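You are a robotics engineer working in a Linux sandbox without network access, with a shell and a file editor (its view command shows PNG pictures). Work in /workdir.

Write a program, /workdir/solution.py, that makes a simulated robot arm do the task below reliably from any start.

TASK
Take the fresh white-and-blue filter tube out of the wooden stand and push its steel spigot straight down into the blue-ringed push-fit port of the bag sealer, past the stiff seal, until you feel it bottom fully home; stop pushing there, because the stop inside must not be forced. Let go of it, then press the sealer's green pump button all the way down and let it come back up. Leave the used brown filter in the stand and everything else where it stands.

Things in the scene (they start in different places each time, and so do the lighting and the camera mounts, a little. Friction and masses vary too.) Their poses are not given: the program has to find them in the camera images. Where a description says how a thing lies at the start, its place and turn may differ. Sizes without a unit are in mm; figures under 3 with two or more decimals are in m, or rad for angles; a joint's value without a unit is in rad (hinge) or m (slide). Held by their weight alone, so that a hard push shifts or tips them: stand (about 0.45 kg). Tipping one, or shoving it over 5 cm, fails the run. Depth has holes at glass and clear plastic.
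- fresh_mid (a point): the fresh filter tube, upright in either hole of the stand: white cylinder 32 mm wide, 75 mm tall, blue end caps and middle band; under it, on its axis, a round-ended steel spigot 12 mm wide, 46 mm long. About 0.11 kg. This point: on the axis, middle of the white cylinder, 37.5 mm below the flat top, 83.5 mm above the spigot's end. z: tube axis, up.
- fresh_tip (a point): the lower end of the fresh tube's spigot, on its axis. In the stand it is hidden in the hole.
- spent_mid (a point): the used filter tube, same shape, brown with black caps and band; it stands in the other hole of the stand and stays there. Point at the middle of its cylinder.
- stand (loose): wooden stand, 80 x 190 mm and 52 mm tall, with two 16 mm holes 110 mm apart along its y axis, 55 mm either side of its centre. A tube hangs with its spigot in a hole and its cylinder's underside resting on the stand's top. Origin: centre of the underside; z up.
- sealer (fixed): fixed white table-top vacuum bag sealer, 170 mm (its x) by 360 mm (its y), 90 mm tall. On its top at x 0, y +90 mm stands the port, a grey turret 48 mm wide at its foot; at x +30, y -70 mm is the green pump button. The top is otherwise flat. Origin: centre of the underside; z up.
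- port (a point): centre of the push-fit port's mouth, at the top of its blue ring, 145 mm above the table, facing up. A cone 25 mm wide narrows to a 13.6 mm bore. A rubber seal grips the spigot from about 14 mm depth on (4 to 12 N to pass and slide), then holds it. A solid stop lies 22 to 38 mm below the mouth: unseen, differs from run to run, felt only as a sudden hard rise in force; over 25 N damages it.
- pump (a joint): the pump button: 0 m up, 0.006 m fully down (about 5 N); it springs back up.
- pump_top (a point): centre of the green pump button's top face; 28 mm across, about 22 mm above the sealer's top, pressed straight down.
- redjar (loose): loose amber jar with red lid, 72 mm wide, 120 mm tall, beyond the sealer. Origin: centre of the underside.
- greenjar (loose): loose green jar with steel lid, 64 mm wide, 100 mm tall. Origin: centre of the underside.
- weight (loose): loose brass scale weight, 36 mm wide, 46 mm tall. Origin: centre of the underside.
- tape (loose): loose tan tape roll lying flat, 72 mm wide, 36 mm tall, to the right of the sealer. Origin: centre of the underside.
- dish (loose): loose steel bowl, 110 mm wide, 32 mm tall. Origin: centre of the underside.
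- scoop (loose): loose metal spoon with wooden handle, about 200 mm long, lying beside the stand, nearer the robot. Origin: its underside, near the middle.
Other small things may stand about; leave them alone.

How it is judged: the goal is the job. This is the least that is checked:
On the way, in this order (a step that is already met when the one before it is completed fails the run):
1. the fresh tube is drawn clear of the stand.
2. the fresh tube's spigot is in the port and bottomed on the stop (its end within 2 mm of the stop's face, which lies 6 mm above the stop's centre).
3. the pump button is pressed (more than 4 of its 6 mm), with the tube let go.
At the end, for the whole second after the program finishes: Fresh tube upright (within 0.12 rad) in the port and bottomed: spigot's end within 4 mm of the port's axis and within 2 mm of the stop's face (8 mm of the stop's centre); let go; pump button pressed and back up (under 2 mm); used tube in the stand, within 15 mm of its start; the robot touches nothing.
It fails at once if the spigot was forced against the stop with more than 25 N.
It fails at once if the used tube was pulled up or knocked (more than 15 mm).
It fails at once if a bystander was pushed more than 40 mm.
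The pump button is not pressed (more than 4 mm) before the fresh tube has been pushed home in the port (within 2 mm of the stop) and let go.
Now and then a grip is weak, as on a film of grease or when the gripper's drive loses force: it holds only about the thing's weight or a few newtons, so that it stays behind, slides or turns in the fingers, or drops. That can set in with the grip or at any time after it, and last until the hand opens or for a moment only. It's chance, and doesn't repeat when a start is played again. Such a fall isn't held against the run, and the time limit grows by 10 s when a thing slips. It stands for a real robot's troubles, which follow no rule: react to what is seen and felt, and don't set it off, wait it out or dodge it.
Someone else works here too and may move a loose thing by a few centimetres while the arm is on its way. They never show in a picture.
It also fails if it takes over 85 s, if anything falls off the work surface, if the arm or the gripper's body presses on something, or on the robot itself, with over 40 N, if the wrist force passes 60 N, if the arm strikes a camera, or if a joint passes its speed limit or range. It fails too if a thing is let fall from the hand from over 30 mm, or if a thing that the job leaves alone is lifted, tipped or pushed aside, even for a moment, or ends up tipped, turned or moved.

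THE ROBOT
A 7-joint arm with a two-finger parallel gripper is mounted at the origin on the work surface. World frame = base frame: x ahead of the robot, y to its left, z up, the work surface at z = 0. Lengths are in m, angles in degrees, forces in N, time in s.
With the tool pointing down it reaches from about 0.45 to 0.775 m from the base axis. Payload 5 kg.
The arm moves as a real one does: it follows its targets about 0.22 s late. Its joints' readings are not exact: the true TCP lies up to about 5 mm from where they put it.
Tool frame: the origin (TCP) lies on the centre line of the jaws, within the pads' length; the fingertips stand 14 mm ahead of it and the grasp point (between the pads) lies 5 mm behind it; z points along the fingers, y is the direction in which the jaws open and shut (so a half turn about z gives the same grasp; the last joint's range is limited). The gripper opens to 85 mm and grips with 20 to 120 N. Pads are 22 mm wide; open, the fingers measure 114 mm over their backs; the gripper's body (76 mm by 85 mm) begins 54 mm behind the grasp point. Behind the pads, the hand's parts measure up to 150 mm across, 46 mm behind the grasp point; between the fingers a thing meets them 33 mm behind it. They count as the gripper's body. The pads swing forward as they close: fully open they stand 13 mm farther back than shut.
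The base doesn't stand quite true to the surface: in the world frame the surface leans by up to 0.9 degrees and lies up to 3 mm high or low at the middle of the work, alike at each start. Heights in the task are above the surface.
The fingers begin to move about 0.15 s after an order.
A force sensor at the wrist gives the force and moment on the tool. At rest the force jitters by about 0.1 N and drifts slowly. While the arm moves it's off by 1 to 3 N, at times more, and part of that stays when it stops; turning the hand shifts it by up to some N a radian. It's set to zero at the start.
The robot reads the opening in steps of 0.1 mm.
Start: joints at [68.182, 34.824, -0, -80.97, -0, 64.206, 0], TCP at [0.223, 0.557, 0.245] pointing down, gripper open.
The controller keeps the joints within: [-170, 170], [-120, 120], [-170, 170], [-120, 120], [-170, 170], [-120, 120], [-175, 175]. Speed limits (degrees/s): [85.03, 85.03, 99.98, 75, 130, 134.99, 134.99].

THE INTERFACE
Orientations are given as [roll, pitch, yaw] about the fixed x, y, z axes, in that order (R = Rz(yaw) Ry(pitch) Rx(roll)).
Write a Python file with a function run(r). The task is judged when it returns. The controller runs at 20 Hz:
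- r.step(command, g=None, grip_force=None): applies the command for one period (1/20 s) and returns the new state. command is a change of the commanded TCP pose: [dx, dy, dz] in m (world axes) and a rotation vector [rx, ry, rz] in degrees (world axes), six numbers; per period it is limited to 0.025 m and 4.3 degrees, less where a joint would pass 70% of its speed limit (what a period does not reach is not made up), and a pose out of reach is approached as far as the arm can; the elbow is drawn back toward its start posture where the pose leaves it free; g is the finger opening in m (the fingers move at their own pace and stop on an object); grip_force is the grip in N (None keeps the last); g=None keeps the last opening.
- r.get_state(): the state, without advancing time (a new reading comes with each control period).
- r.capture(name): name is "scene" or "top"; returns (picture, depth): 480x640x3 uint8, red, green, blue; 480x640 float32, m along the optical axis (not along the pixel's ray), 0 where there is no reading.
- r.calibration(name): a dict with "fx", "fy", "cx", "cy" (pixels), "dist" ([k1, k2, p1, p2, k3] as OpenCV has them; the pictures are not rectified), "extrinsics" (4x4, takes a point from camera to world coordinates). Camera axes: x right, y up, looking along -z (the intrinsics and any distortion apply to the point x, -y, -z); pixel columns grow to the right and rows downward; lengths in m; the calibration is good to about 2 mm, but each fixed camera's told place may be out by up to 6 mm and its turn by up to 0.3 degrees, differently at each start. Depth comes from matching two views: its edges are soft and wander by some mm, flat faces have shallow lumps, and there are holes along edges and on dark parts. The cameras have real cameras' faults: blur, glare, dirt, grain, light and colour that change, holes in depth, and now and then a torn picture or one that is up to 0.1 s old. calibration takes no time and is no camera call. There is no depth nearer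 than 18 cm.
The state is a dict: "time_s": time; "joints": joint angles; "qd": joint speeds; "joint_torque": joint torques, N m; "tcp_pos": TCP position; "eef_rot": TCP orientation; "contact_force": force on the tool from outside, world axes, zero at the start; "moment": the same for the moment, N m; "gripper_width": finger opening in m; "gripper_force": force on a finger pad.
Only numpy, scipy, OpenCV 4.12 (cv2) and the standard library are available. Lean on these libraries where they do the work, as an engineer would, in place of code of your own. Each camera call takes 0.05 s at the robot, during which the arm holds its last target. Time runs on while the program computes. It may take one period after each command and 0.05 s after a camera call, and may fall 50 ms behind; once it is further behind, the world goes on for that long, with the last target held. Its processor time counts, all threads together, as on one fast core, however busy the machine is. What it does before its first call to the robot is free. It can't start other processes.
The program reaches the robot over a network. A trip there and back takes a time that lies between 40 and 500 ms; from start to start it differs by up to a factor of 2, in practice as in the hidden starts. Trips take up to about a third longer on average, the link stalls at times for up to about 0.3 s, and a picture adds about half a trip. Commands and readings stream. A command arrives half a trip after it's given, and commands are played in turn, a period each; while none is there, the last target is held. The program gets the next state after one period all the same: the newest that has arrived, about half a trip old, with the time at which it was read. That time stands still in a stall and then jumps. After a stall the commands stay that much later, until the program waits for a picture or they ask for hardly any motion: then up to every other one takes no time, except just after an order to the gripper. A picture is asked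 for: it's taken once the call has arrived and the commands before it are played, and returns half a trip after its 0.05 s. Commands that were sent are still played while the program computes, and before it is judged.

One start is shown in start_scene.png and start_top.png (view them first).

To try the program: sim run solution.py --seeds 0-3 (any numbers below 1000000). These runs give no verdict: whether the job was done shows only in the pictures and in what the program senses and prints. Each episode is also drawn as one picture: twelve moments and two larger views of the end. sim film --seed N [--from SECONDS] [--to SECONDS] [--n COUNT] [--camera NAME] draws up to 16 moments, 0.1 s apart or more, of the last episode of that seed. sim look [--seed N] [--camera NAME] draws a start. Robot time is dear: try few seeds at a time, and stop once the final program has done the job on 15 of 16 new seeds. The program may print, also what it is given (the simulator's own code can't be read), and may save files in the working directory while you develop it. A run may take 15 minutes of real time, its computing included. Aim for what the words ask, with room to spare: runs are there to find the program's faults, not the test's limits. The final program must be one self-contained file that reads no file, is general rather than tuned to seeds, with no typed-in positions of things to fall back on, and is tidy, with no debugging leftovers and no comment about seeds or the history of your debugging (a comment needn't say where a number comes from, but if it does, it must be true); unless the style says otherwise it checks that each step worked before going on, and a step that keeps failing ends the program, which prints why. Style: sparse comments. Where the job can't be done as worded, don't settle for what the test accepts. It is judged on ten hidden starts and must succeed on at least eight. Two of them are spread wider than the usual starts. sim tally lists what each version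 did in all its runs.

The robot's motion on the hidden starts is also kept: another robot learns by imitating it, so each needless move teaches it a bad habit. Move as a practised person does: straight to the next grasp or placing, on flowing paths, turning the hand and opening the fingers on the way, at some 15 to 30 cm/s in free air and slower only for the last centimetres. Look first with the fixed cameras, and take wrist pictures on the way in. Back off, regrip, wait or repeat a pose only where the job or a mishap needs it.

View /workdir/start_scene.png

View /workdir/start_top.png

```bash
cd /workdir; ls -la; sim --help; sim run --help; nproc; python3 -c "import cv2,scipy;print(cv2.__version__,scipy.__version__)"; python3 -c "import matplotlib"
```

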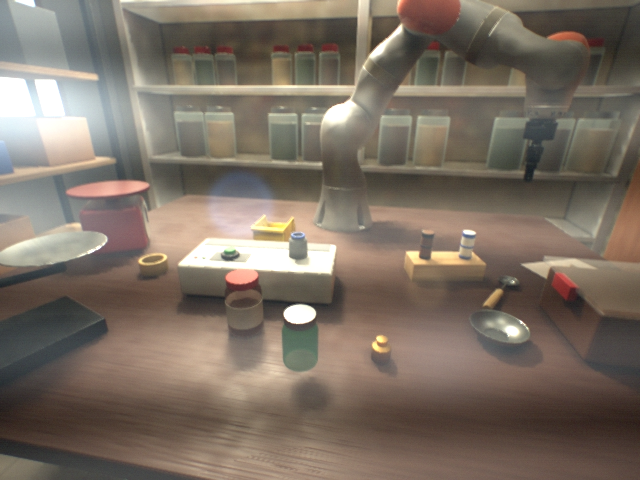

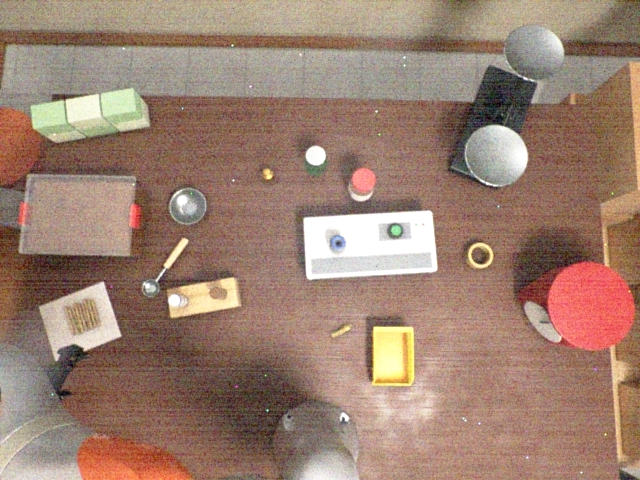

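```text
total 1008
drwxr-xr-x  3 agent agent   4096 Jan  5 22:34 .
drwxr-xr-x 23 root  root    4096 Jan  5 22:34 ..
drwxr-xr-x  2 agent agent   4096 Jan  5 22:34 pics
-rw-r--r--  1 agent agent 406563 Jan  1  1970 start_scene.png
-rw-r--r--  1 agent agent 607580 Jan  1  1970 start_top.png
usage: sim [-h] {run,look,film,tally} ...

positional arguments:
  {run,look,film,tally}

options:
  -h, --help            show this help message and exit
usage: sim run [-h] [--seeds SEEDS] [--film] program

positional arguments:
  program

options:
  -h, --help     show this help message and exit
  --seeds SEEDS
  --film
4
4.12.0 1.16.1
Traceback (most recent call last):
  File "<string>", line 1, in <module>
    import matplotlib
ModuleNotFoundError: No module named 'matplotlib'
```

```bash
cd /workdir; mkdir -p data; cat > grab.py <<'E'
import numpy as np, pickle, time
def run(r):
    d={'cal':{n:r.calibration(n) for n in('scene','top')},'s':r.get_state(),'scene':[],'top':[]}
    ts=[]
    for i in range(4):
        for n in('top','scene'):
            d[n].append(r.capture(n)); ts.append(r.get_state()['time_s'])
    print(ts); 
    k='%.6f'%d['cal']['top']['extrinsics'][0][3]
    print(k,d['s'],d['cal'])
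    pickle.dump(d,open('data/g_%s.pkl'%k,'wb'))
E
sim run grab.py --seeds 0-7; ls data pics
```

```text
seed 0: ran (2.77 s)
  peaks (forces smoothed over 0.04 s; joint_speed as a share of its limit): {'wrist_N': 0.03, 'joint_speed': 0.0}
  printed:
    [0.1417, 0.325, 0.5083, 0.6917, 0.875, 1.0583, 1.2417, 1.425]
    0.357666 {'time_s': 0.0, 'joints': array([ 6.81818761e+01,  3.48243329e+01,  1.89009116e-04, -8.09703458e+01,
           -7.39411512e-06,  6.42054566e+01,  1.74302012e-04]), 'qd': array([-0.07856216, -0.02354707, -0.08490583,  0.01854086,  0.04564389,
            0.15026689,  0.00929301]), 'joint_torque': array([ 4.63873960e-01, -5.82262342e+01, -3.01503556e-01,  2.38284306e+01,
           -6.22500531e-01,  1.99556227e-02,  1.31633696e-02]), 'tcp_pos': array([0.2229912 , 0.55701158, 0.24532185]), 'eef_rot': array([-1.79999899e+02,  1.35284021e-04,  6.81818602e+01]), 'contact_force': array([0., 0., 0.]), 'moment': array([-0.00142449, -0.00092141, -0.00214265]), 'gripper_force': 0.0, 'gripper_width': 0.085426} {'scene': {'fx': 328.79999999999995, 'fy': 328.79999999999995, 'cx': 319.5, 'cy': 239.5, 'dist': array([-0.0076,  0.0103,  0.    ,  0.    ,  0.    ]), 'extrinsics': array([[-0.21127664, -0.41332087,  0.88573587,  1.23124008],
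           [ 0.97741663, -0.09337245,  0.18957403,  0.15136696],
           [ 0.00434843,  0.90578554,  0.42371412,  0.44349488],
           [ 0.        ,  0.        ,  0.        ,  1.        ]])}, 'top': {'fx': 435.75, 'fy': 434.58, 'cx': 321.75, 'cy': 248.39, 'dist': array([-0.05182,  0.05373,  0.00024,  0.00125, -0.01751]), 'extrinsics': array([[-0.00734297,  0.98827067, -0.15253576,  0.35766597],
           [-0.9999673 , -0.00674008,  0.00446913, -0.01018353],
           [ 0.00338861,  0.15256358,  0.98828785,  1.23820226],
           [ 0.        ,  0.        ,  0.        ,  1.        ]])}}
seed 1: ran (3.14 s)
  peaks (forces smoothed over 0.04 s; joint_speed as a share of its limit): {'wrist_N': 0.03, 'joint_speed': 0.0}
  printed:
    [0.175, 0.4, 0.6333, 0.8667, 1.0917, 1.325, 1.5583, 1.7833]
    0.339988 {'time_s': 0.0, 'joints': array([ 6.81819911e+01,  3.48244382e+01,  2.86478061e-05, -8.09704603e+01,
            2.50886480e-05,  6.42057608e+01, -5.29806304e-05]), 'qd': array([-0.06603333,  0.00827167,  0.0785571 ,  0.09266081,  0.05639872,
            0.08523248,  0.03383927]), 'joint_torque': array([ 4.65787775e-01, -5.82119936e+01, -2.94657581e-01,  2.38453824e+01,
           -6.09815187e-01,  2.54250100e-02,  1.29404001e-02]), 'tcp_pos': array([0.22299041, 0.55700905, 0.24532002]), 'eef_rot': array([-1.79999961e+02,  6.59273507e-04,  6.81820567e+01]), 'contact_force': array([0., 0., 0.]), 'moment': array([ 0.00211439, -0.00483763,  0.00143126]), 'gripper_force': 0.0, 'gripper_width': 0.085426} {'scene': {'fx': 328.79999999999995, 'fy': 328.79999999999995, 'cx': 319.5, 'cy': 239.5, 'dist': array([-0.0076,  0.0103,  0.    ,  0.    ,  0.    ]), 'extrinsics': array([[-0.17006131, -0.38536755,  0.906957  ,  1.2343474 ],
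           [ 0.9854167 , -0.07187575,  0.15423297,  0.12989204],
           [ 0.00575184,  0.91995963,  0.3919709 ,  0.40517866],
           [ 0.        ,  0.        ,  0.        ,  1.        ]])}, 'top': {'fx': 435.75, 'fy': 434.58, 'cx': 321.75, 'cy': 248.39, 'dist': array([-0.05182,  0.05373,  0.00024,  0.00125, -0.01751]), 'extrinsics': array([[-1.99347167e-02,  9.86701544e-01, -1.61315434e-01,
             3.39988207e-01],
           [-9.99798374e-01, -2.00627379e-02,  8.35399710e-04,
             4.22472225e-04],
           [-2.41213909e-03,  1.61299563e-01,  9.86902545e-01,
             1.25910076e+00],
           [ 0.00000000e+00,  0.00000000e+00,  0.00000000e+00,
             1.00000000e+00]])}}
seed 2: ran (2.68 s)
  peaks (forces smoothed over 0.04 s; joint_speed as a share of its limit): {'wrist_N': 0.03, 'joint_speed': 0.0}
  printed:
    [0.1333, 0.3083, 0.475, 0.65, 0.825, 1.0, 1.175, 1.3417]
    0.351374 {'time_s': 0.0, 'joints': array([ 6.81821459e+01,  3.48244422e+01,  1.02603586e-04, -8.09703565e+01,
           -1.00015792e-04,  6.42058530e+01,  2.36521467e-05]), 'qd': array([ 0.060525  ,  0.04245614,  0.0373964 , -0.04392106,  0.04582206,
            0.04151563,  0.00735486]), 'joint_torque': array([ 4.63617055e-01, -5.82250648e+01, -3.15941281e-01,  2.38282752e+01,
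           -6.18599167e-01,  2.09221118e-02, -2.24008879e-03]), 'tcp_pos': array([0.2229889 , 0.55701005, 0.24532063]), 'eef_rot': array([1.79999969e+02, 6.51725439e-04, 6.81822500e+01]), 'contact_force': array([0., 0., 0.]), 'moment': array([ 0.0005325 ,  0.0027781 , -0.00151306]), 'gripper_force': 0.0, 'gripper_width': 0.085426} {'scene': {'fx': 328.79999999999995, 'fy': 328.79999999999995, 'cx': 319.5, 'cy': 239.5, 'dist': array([-0.0076,  0.0103,  0.    ,  0.    ,  0.    ]), 'extrinsics': array([[-0.22346028, -0.40602884,  0.88611855,  1.25066429],
           [ 0.97438696, -0.0695406 ,  0.21385546,  0.1575013 ],
           [-0.02521027,  0.91121056,  0.41116877,  0.42941287],
           [ 0.        ,  0.        ,  0.        ,  1.        ]])}, 'top': {'fx': 435.75, 'fy': 434.58, 'cx': 321.75, 'cy': 248.39, 'dist': array([-0.05182,  0.05373,  0.00024,  0.00125, -0.01751]), 'extrinsics': array([[ 0.01423983,  0.98752796, -0.15679848,  0.35137387],
           [-0.9994852 ,  0.01856671,  0.02616509,  0.0173863 ],
           [ 0.02874999,  0.15634518,  0.98728396,  1.2644765 ],
           [ 0.        ,  0.        ,  0.        ,  1.        ]])}}
seed 3: ran (2.68 s)
  peaks (forces smoothed over 0.04 s; joint_speed as a share of its limit): {'wrist_N': 0.03, 'joint_speed': 0.0}
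  printed:
    [0.125, 0.3, 0.475, 0.65, 0.8167, 0.9917, 1.1667, 1.3417]
    0.364396 {'time_s': 0.0, 'joints': array([ 6.81820344e+01,  3.48244215e+01, -1.22459780e-05, -8.09703696e+01,
            1.79850611e-04,  6.42057002e+01,  5.99112086e-05]), 'qd': array([ 0.01580229,  0.05936571, -0.03085683, -0.02397254,  0.00431278,
           -0.03193303, -0.0038182 ]), 'joint_torque': array([ 4.78074974e-01, -5.82189836e+01, -3.08506422e-01,  2.38152700e+01,
           -6.18969396e-01,  2.91877123e-02,  1.59124738e-02]), 'tcp_pos': array([0.22299011, 0.55701031, 0.24532077]), 'eef_rot': array([-1.79999845e+02,  4.91263398e-04,  6.81818862e+01]), 'contact_force': array([0., 0., 0.]), 'moment': array([-0.00140722, -0.00195629, -0.00299151]), 'gripper_force': 0.0, 'gripper_width': 0.085426} {'scene': {'fx': 328.79999999999995, 'fy': 328.79999999999995, 'cx': 319.5, 'cy': 239.5, 'dist': array([-0.0076,  0.0103,  0.    ,  0.    ,  0.    ]), 'extrinsics': array([[-0.20593525, -0.40870923,  0.88912735,  1.24987761],
           [ 0.97850833, -0.07617414,  0.19162191,  0.14206262],
           [-0.01058913,  0.90948022,  0.41561232,  0.43070598],
           [ 0.        ,  0.        ,  0.        ,  1.        ]])}, 'top': {'fx': 435.75, 'fy': 434.58, 'cx': 321.75, 'cy': 248.39, 'dist': array([-0.05182,  0.05373,  0.00024,  0.00125, -0.01751]), 'extrinsics': array([[ 2.33260674e-02,  9.91668883e-01, -1.26683544e-01,
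             3.64395588e-01],
           [-9.99712017e-01,  2.24231371e-02, -8.54903867e-03,
             5.89604599e-04],
           [-5.63717314e-03,  1.26846477e-01,  9.91906343e-01,
             1.26552025e+00],
           [ 0.00000000e+00,  0.00000000e+00,  0.00000000e+00,
             1.00000000e+00]])}}
seed 4: ran (2.67 s)
  peaks (forces smoothed over 0.04 s; joint_speed as a share of its limit): {'wrist_N': 0.03, 'joint_speed': 0.0}
  printed:
    [0.125, 0.3, 0.475, 0.65, 0.8083, 0.9833, 1.15, 1.325]
    0.341016 {'time_s': 0.0, 'joints': array([ 6.81820182e+01,  3.48244431e+01,  7.01328698e-05, -8.09702774e+01,
            4.90751430e-05,  6.42056923e+01, -1.89619763e-04]), 'qd': array([-0.01765609, -0.02611053, -0.05328276,  0.03874741,  0.03717289,
            0.00303534, -0.00404035]), 'joint_torque': array([ 4.68727541e-01, -5.82365898e+01, -3.13710398e-01,  2.38308868e+01,
           -6.25447621e-01,  3.96695694e-02, -5.68987189e-03]), 'tcp_pos': array([0.22299034, 0.55701101, 0.24532112]), 'eef_rot': array([-1.79999916e+02,  4.12817760e-04,  6.81822441e+01]), 'contact_force': array([0., 0., 0.]), 'moment': array([ 0.00555648, -0.00399089,  0.00596702]), 'gripper_force': 0.0, 'gripper_width': 0.085426} {'scene': {'fx': 328.79999999999995, 'fy': 328.79999999999995, 'cx': 319.5, 'cy': 239.5, 'dist': array([-0.0076,  0.0103,  0.    ,  0.    ,  0.    ]), 'extrinsics': array([[-0.19687768, -0.3840213 ,  0.90209025,  1.24745213],
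           [ 0.98035828, -0.06613209,  0.18580684,  0.16714488],
           [-0.01169667,  0.92095287,  0.3894984 ,  0.43028647],
           [ 0.        ,  0.        ,  0.        ,  1.        ]])}, 'top': {'fx': 435.75, 'fy': 434.58, 'cx': 321.75, 'cy': 248.39, 'dist': array([-0.05182,  0.05373,  0.00024,  0.00125, -0.01751]), 'extrinsics': array([[ 0.01200625,  0.98649604, -0.16334446,  0.34101642],
           [-0.99985297,  0.00984393, -0.01404078, -0.012675  ],
           [-0.01224322,  0.16348902,  0.98646918,  1.26251904],
           [ 0.        ,  0.        ,  0.        ,  1.        ]])}}
seed 5: ran (3.28 s)
  peaks (forces smoothed over 0.04 s; joint_speed as a share of its limit): {'wrist_N': 0.03, 'joint_speed': 0.0}
  printed:
    [0.1833, 0.425, 0.675, 0.925, 1.1667, 1.4167, 1.6583, 1.9167]
    0.350014 {'time_s': 0.0, 'joints': array([ 6.81820430e+01,  3.48243212e+01,  4.02334445e-05, -8.09705450e+01,
            7.09189882e-05,  6.42055478e+01, -2.24447134e-04]), 'qd': array([-0.03490802, -0.06401099,  0.01210514,  0.01720524,  0.04207854,
           -0.08786174, -0.0537153 ]), 'joint_torque': array([ 4.74667258e-01, -5.82400486e+01, -3.00658665e-01,  2.38087151e+01,
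           -6.28017371e-01,  1.73854824e-02,  1.89747423e-02]), 'tcp_pos': array([0.22298984, 0.55700994, 0.24532072]), 'eef_rot': array([-1.79999913e+02,  4.13963149e-04,  6.81822697e+01]), 'contact_force': array([0., 0., 0.]), 'moment': array([-0.00046959,  0.00125693,  0.00201488]), 'gripper_force': 0.0, 'gripper_width': 0.085426} {'scene': {'fx': 328.79999999999995, 'fy': 328.79999999999995, 'cx': 319.5, 'cy': 239.5, 'dist': array([-0.0076,  0.0103,  0.    ,  0.    ,  0.    ]), 'extrinsics': array([[-0.21408715, -0.38896572,  0.89603145,  1.23768709],
           [ 0.97666442, -0.10131849,  0.18937045,  0.13913964],
           [ 0.01712594,  0.91566382,  0.40157997,  0.42944035],
           [ 0.        ,  0.        ,  0.        ,  1.        ]])}, 'top': {'fx': 435.75, 'fy': 434.58, 'cx': 321.75, 'cy': 248.39, 'dist': array([-0.05182,  0.05373,  0.00024,  0.00125, -0.01751]), 'extrinsics': array([[-0.01625665,  0.98883519, -0.14812387,  0.35001441],
           [-0.99970031, -0.01336269,  0.02051178,  0.01225137],
           [ 0.01830344,  0.14841293,  0.98875608,  1.25022538],
           [ 0.        ,  0.        ,  0.        ,  1.        ]])}}
seed 6: ran (2.68 s)
  peaks (forces smoothed over 0.04 s; joint_speed as a share of its limit): {'wrist_N': 0.03, 'joint_speed': 0.0}
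  printed:
    [0.1333, 0.3, 0.475, 0.65, 0.8167, 0.9917, 1.1667, 1.3417]
    0.377160 {'time_s': 0.0, 'joints': array([ 6.81818658e+01,  3.48243023e+01,  3.60801369e-05, -8.09704189e+01,
           -1.38229929e-04,  6.42058332e+01, -2.54937494e-05]), 'qd': array([ 0.012764  , -0.03281777, -0.04128974,  0.04508479,  0.02175103,
           -0.0021992 ,  0.00407349]), 'joint_torque': array([ 4.80804259e-01, -5.82127315e+01, -3.00895815e-01,  2.38309852e+01,
           -6.34309928e-01,  2.82216526e-02,  2.99789218e-03]), 'tcp_pos': array([0.22299233, 0.55700854, 0.24532171]), 'eef_rot': array([1.79999896e+02, 5.54368572e-04, 6.81819811e+01]), 'contact_force': array([0., 0., 0.]), 'moment': array([0.00244454, 0.00088959, 0.00113379]), 'gripper_force': 0.0, 'gripper_width': 0.085426} {'scene': {'fx': 328.79999999999995, 'fy': 328.79999999999995, 'cx': 319.5, 'cy': 239.5, 'dist': array([-0.0076,  0.0103,  0.    ,  0.    ,  0.    ]), 'extrinsics': array([[-1.89059542e-01, -4.08286192e-01,  8.93061518e-01,
             1.23296353e+00],
           [ 9.81965263e-01, -7.78265211e-02,  1.72299898e-01,
             1.45556515e-01],
           [-8.43798159e-04,  9.09530328e-01,  4.15636704e-01,
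             4.36059116e-01],
           [ 0.00000000e+00,  0.00000000e+00,  0.00000000e+00,
             1.00000000e+00]])}, 'top': {'fx': 435.75, 'fy': 434.58, 'cx': 321.75, 'cy': 248.39, 'dist': array([-0.05182,  0.05373,  0.00024,  0.00125, -0.01751]), 'extrinsics': array([[ 0.01263516,  0.99055726, -0.13651617,  0.37716023],
           [-0.99990856,  0.01317479,  0.00305001, -0.01374239],
           [ 0.00481978,  0.13646515,  0.99063315,  1.25289803],
           [ 0.        ,  0.        ,  0.        ,  1.        ]])}}
seed 7: ran (2.78 s)
  peaks (forces smoothed over 0.04 s; joint_speed as a share of its limit): {'wrist_N': 0.03, 'joint_speed': 0.0}
  printed:
    [0.1417, 0.3333, 0.5167, 0.7083, 0.8917, 1.075, 1.25, 1.4417]
    0.336915 {'time_s': 0.0, 'joints': array([ 6.81819079e+01,  3.48244470e+01,  1.15796301e-05, -8.09705891e+01,
            5.00021014e-05,  6.42055851e+01, -3.15379765e-05]), 'qd': array([ 0.01099426,  0.01945726,  0.05636165, -0.03056176,  0.0358851 ,
            0.05371702, -0.03612475]), 'joint_torque': array([ 4.93094255e-01, -5.82349394e+01, -3.24580127e-01,  2.38441634e+01,
           -6.26494670e-01,  4.64552836e-03,  1.42100234e-02]), 'tcp_pos': array([0.22299121, 0.55700854, 0.24531912]), 'eef_rot': array([-1.79999948e+02,  6.21207765e-04,  6.81819272e+01]), 'contact_force': array([0., 0., 0.]), 'moment': array([-0.00298398,  0.00199833,  0.0054136 ]), 'gripper_force': 0.0, 'gripper_width': 0.085426} {'scene': {'fx': 328.79999999999995, 'fy': 328.79999999999995, 'cx': 319.5, 'cy': 239.5, 'dist': array([-0.0076,  0.0103,  0.    ,  0.    ,  0.    ]), 'extrinsics': array([[-0.19695171, -0.38768162,  0.90050707,  1.22580868],
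           [ 0.98002947, -0.05215422,  0.19189105,  0.13412349],
           [-0.02742739,  0.92031674,  0.39021127,  0.40444084],
           [ 0.        ,  0.        ,  0.        ,  1.        ]])}, 'top': {'fx': 435.75, 'fy': 434.58, 'cx': 321.75, 'cy': 248.39, 'dist': array([-0.05182,  0.05373,  0.00024,  0.00125, -0.01751]), 'extrinsics': array([[ 0.02970103,  0.98585769, -0.16493167,  0.33691538],
           [-0.99950317,  0.027551  , -0.01530884, -0.00903011],
           [-0.0105483 ,  0.16530441,  0.98618618,  1.24310637],
           [ 0.        ,  0.        ,  0.        ,  1.        ]])}}
8 run
data:
g_0.336915.pkl
g_0.339988.pkl
g_0.341016.pkl
g_0.350014.pkl
g_0.351374.pkl
g_0.357666.pkl
g_0.364396.pkl
g_0.377160.pkl

pics:
```

```bash
cd /workdir; i=0; for k in 0.357666 0.339988 0.351374 0.364396 0.341016 0.350014 0.377160 0.336915; do mv data/g_$k.pkl data/s$i.pkl; i=$((i+1)); done
cat > v1.py <<'E'
import pickle,cv2,numpy as np
for n in('top','scene'):
    ims=[]
    for i in range(8):
        d=pickle.load(open(f'data/s{i}.pkl','rb'))
        ims.append(d[n][0][0][:,:,::-1])
    cv2.imwrite(f'pics/all_{n}.png',np.vstack([np.hstack(ims[j*3:j*3+3] if j<2 else ims[6:]+[ims[0]*0]) for j in range(3)]))
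E
python3 v1.py
```

View /workdir/pics/all_top.png

View /workdir/pics/all_scene.png

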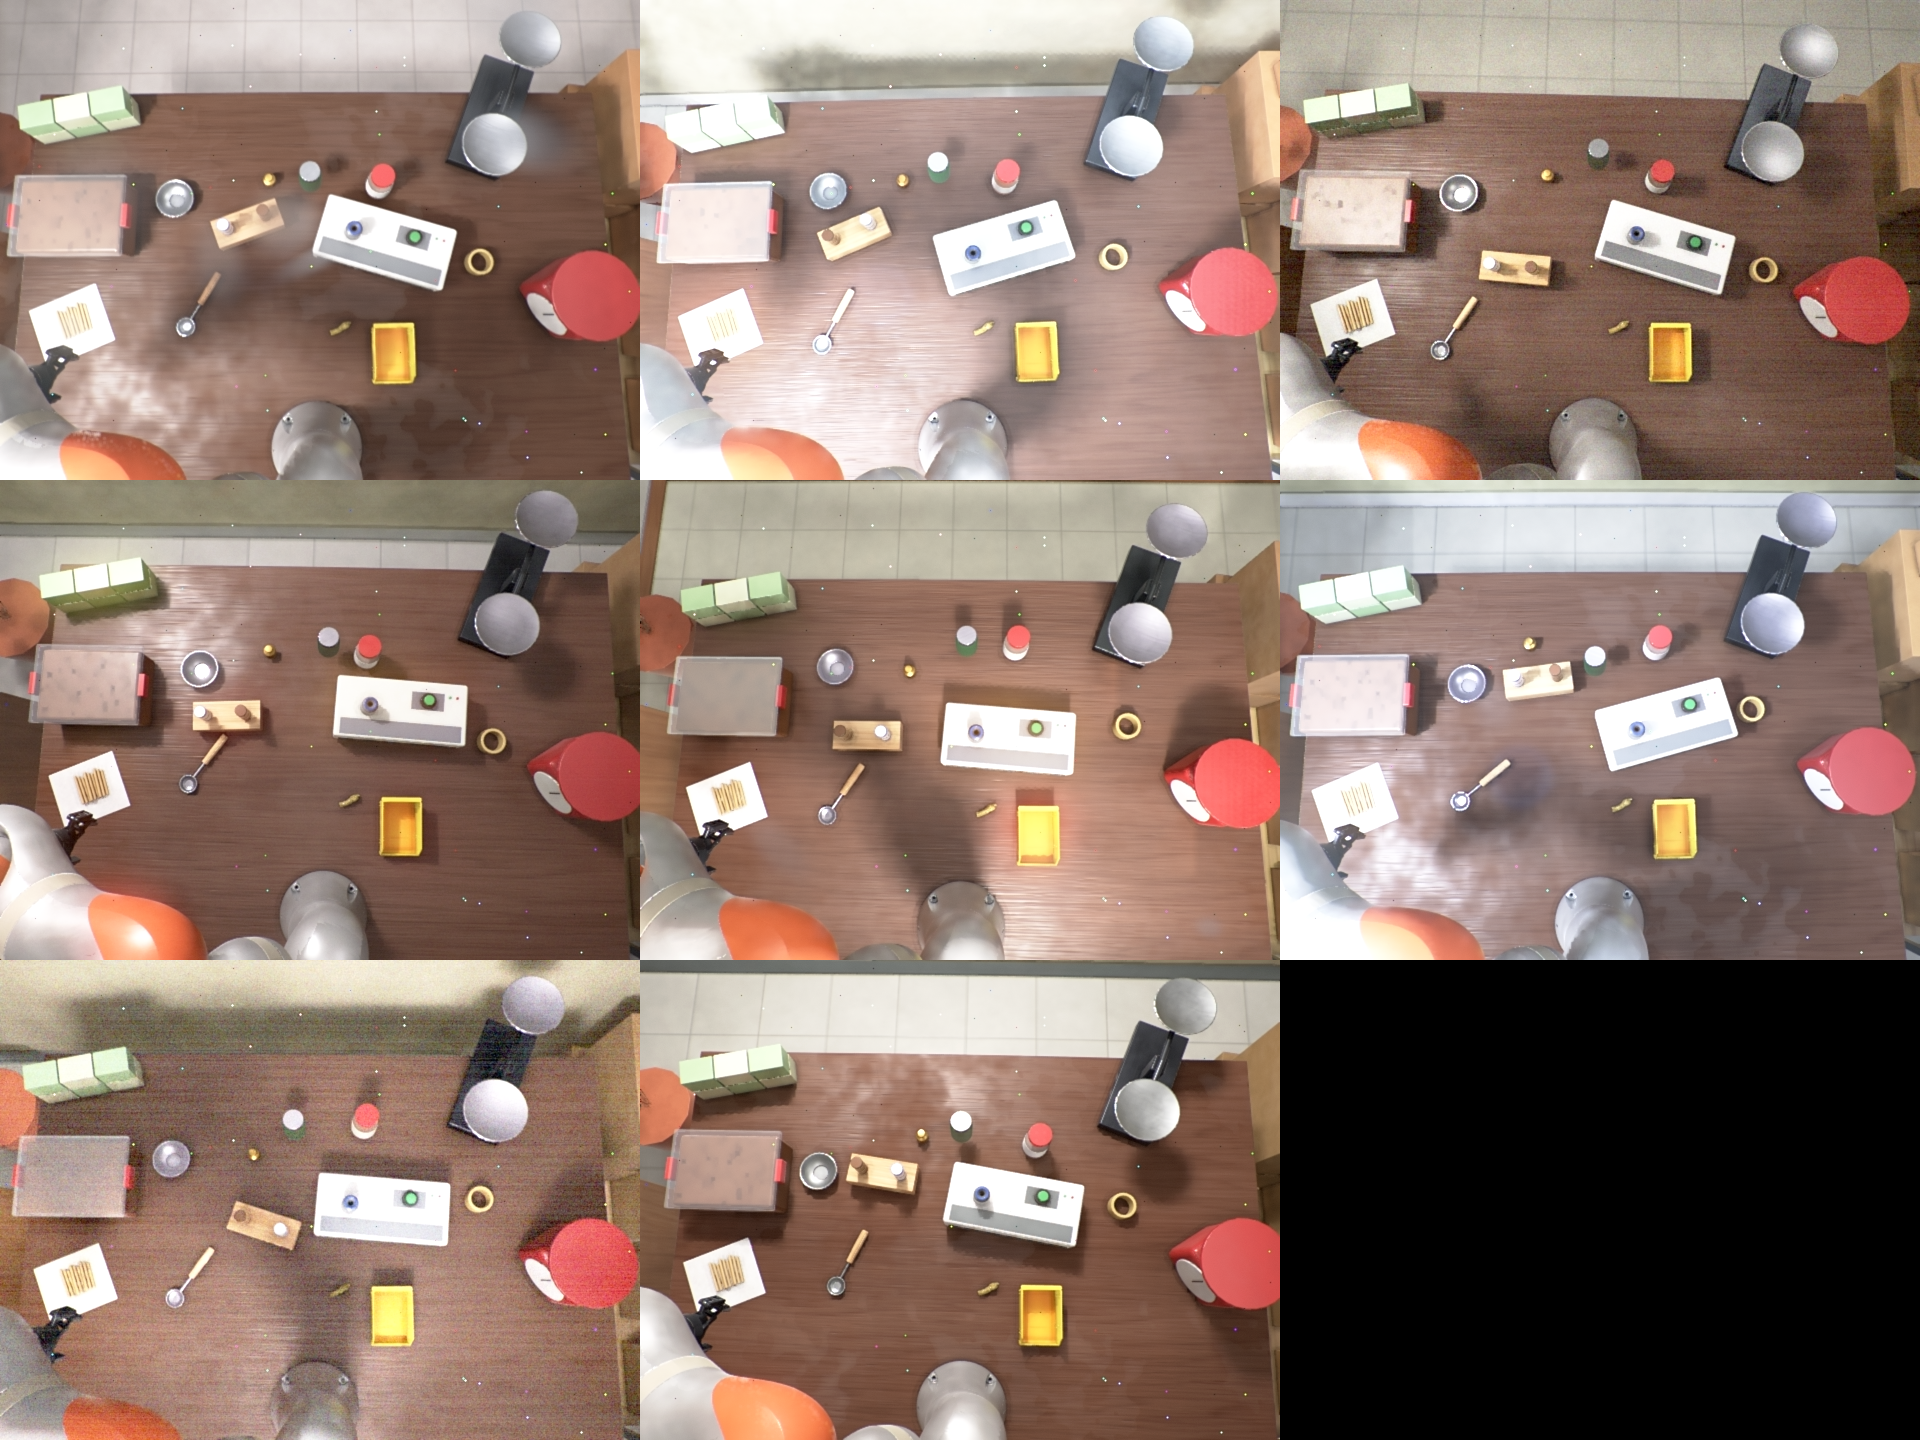

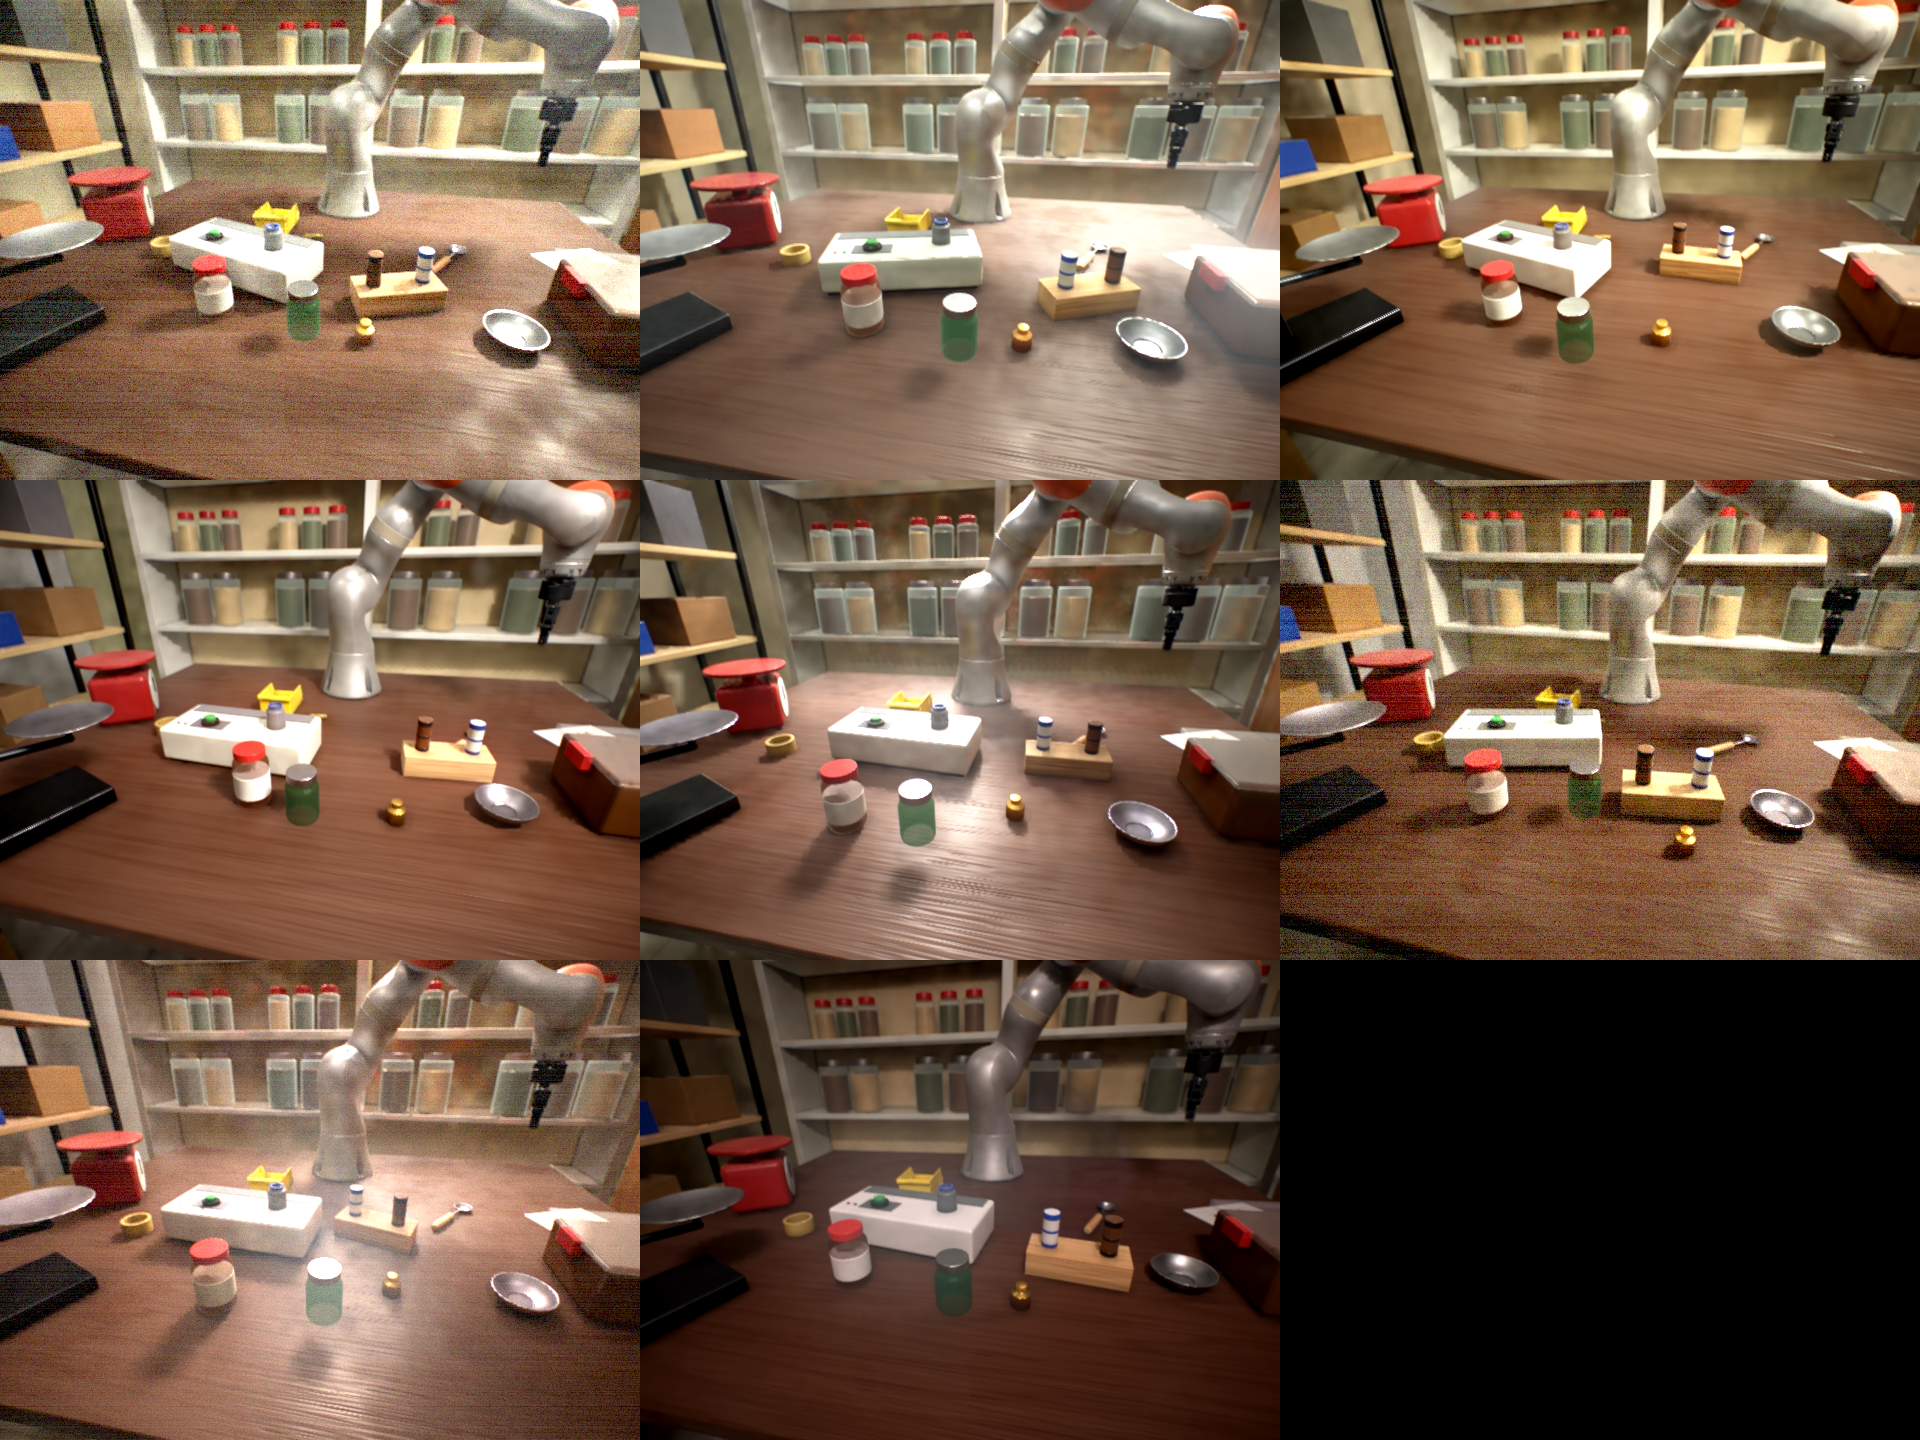

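```bash
cd /workdir; cat > lib.py <<'E'
import pickle,cv2,numpy as np
class Cam:
    def __init__(s,c):
        s.K=np.array([[c['fx'],0,c['cx']],[0,c['fy'],c['cy']],[0,0,1]]);s.D=np.array(c['dist'])
        E=np.array(c['extrinsics']);s.R=E[:3,:3]@np.diag([1,-1,-1]);s.t=E[:3,3]
        u,v=np.meshgrid(np.arange(640.),np.arange(480.))
        n=cv2.undistortPoints(np.stack([u,v],-1).reshape(-1,1,2),s.K,s.D).reshape(480,640,2)
        s.rays=np.dstack([n,np.ones((480,640))])@s.R.T
    def cloud(s,d):
        P=s.t+s.rays*d[...,None];P[d<=0]=np.nan;return P
    def proj(s,P):
        P=(np.asarray(P,float).reshape(-1,3)-s.t)@s.R
        return cv2.projectPoints(P,np.zeros(3),np.zeros(3),s.K,s.D)[0].reshape(-1,2)
def load(i): return pickle.load(open(f'data/s{i}.pkl','rb'))
def hcol(z,lo=-.01,hi=.16):
    c=cv2.applyColorMap(np.clip(np.nan_to_num((z-lo)/(hi-lo))*255,0,255).astype('u1'),cv2.COLORMAP_TURBO);c[np.isnan(z)]=0;return c
E
cat > v2.py <<'E'
from lib import *
for n,box in(('top',(170,290,170,480)),('scene',(200,320,170,500))):
    rows=[]
    for i in(0,1,6):
        d=load(i);c=Cam(d['cal'][n]);im,dp=d[n][0];P=c.cloud(dp)
        a,b,e,f=box
        rows.append(cv2.resize(np.hstack([im[a:b,e:f,::-1],hcol(P[a:b,e:f,2])]),None,fx=3,fy=3,interpolation=cv2.INTER_NEAREST))
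    cv2.imwrite(f'pics/z_{n}.png',np.vstack(rows))
E
python3 v2.py
```

View /workdir/pics/z_top.png

View /workdir/pics/z_scene.png

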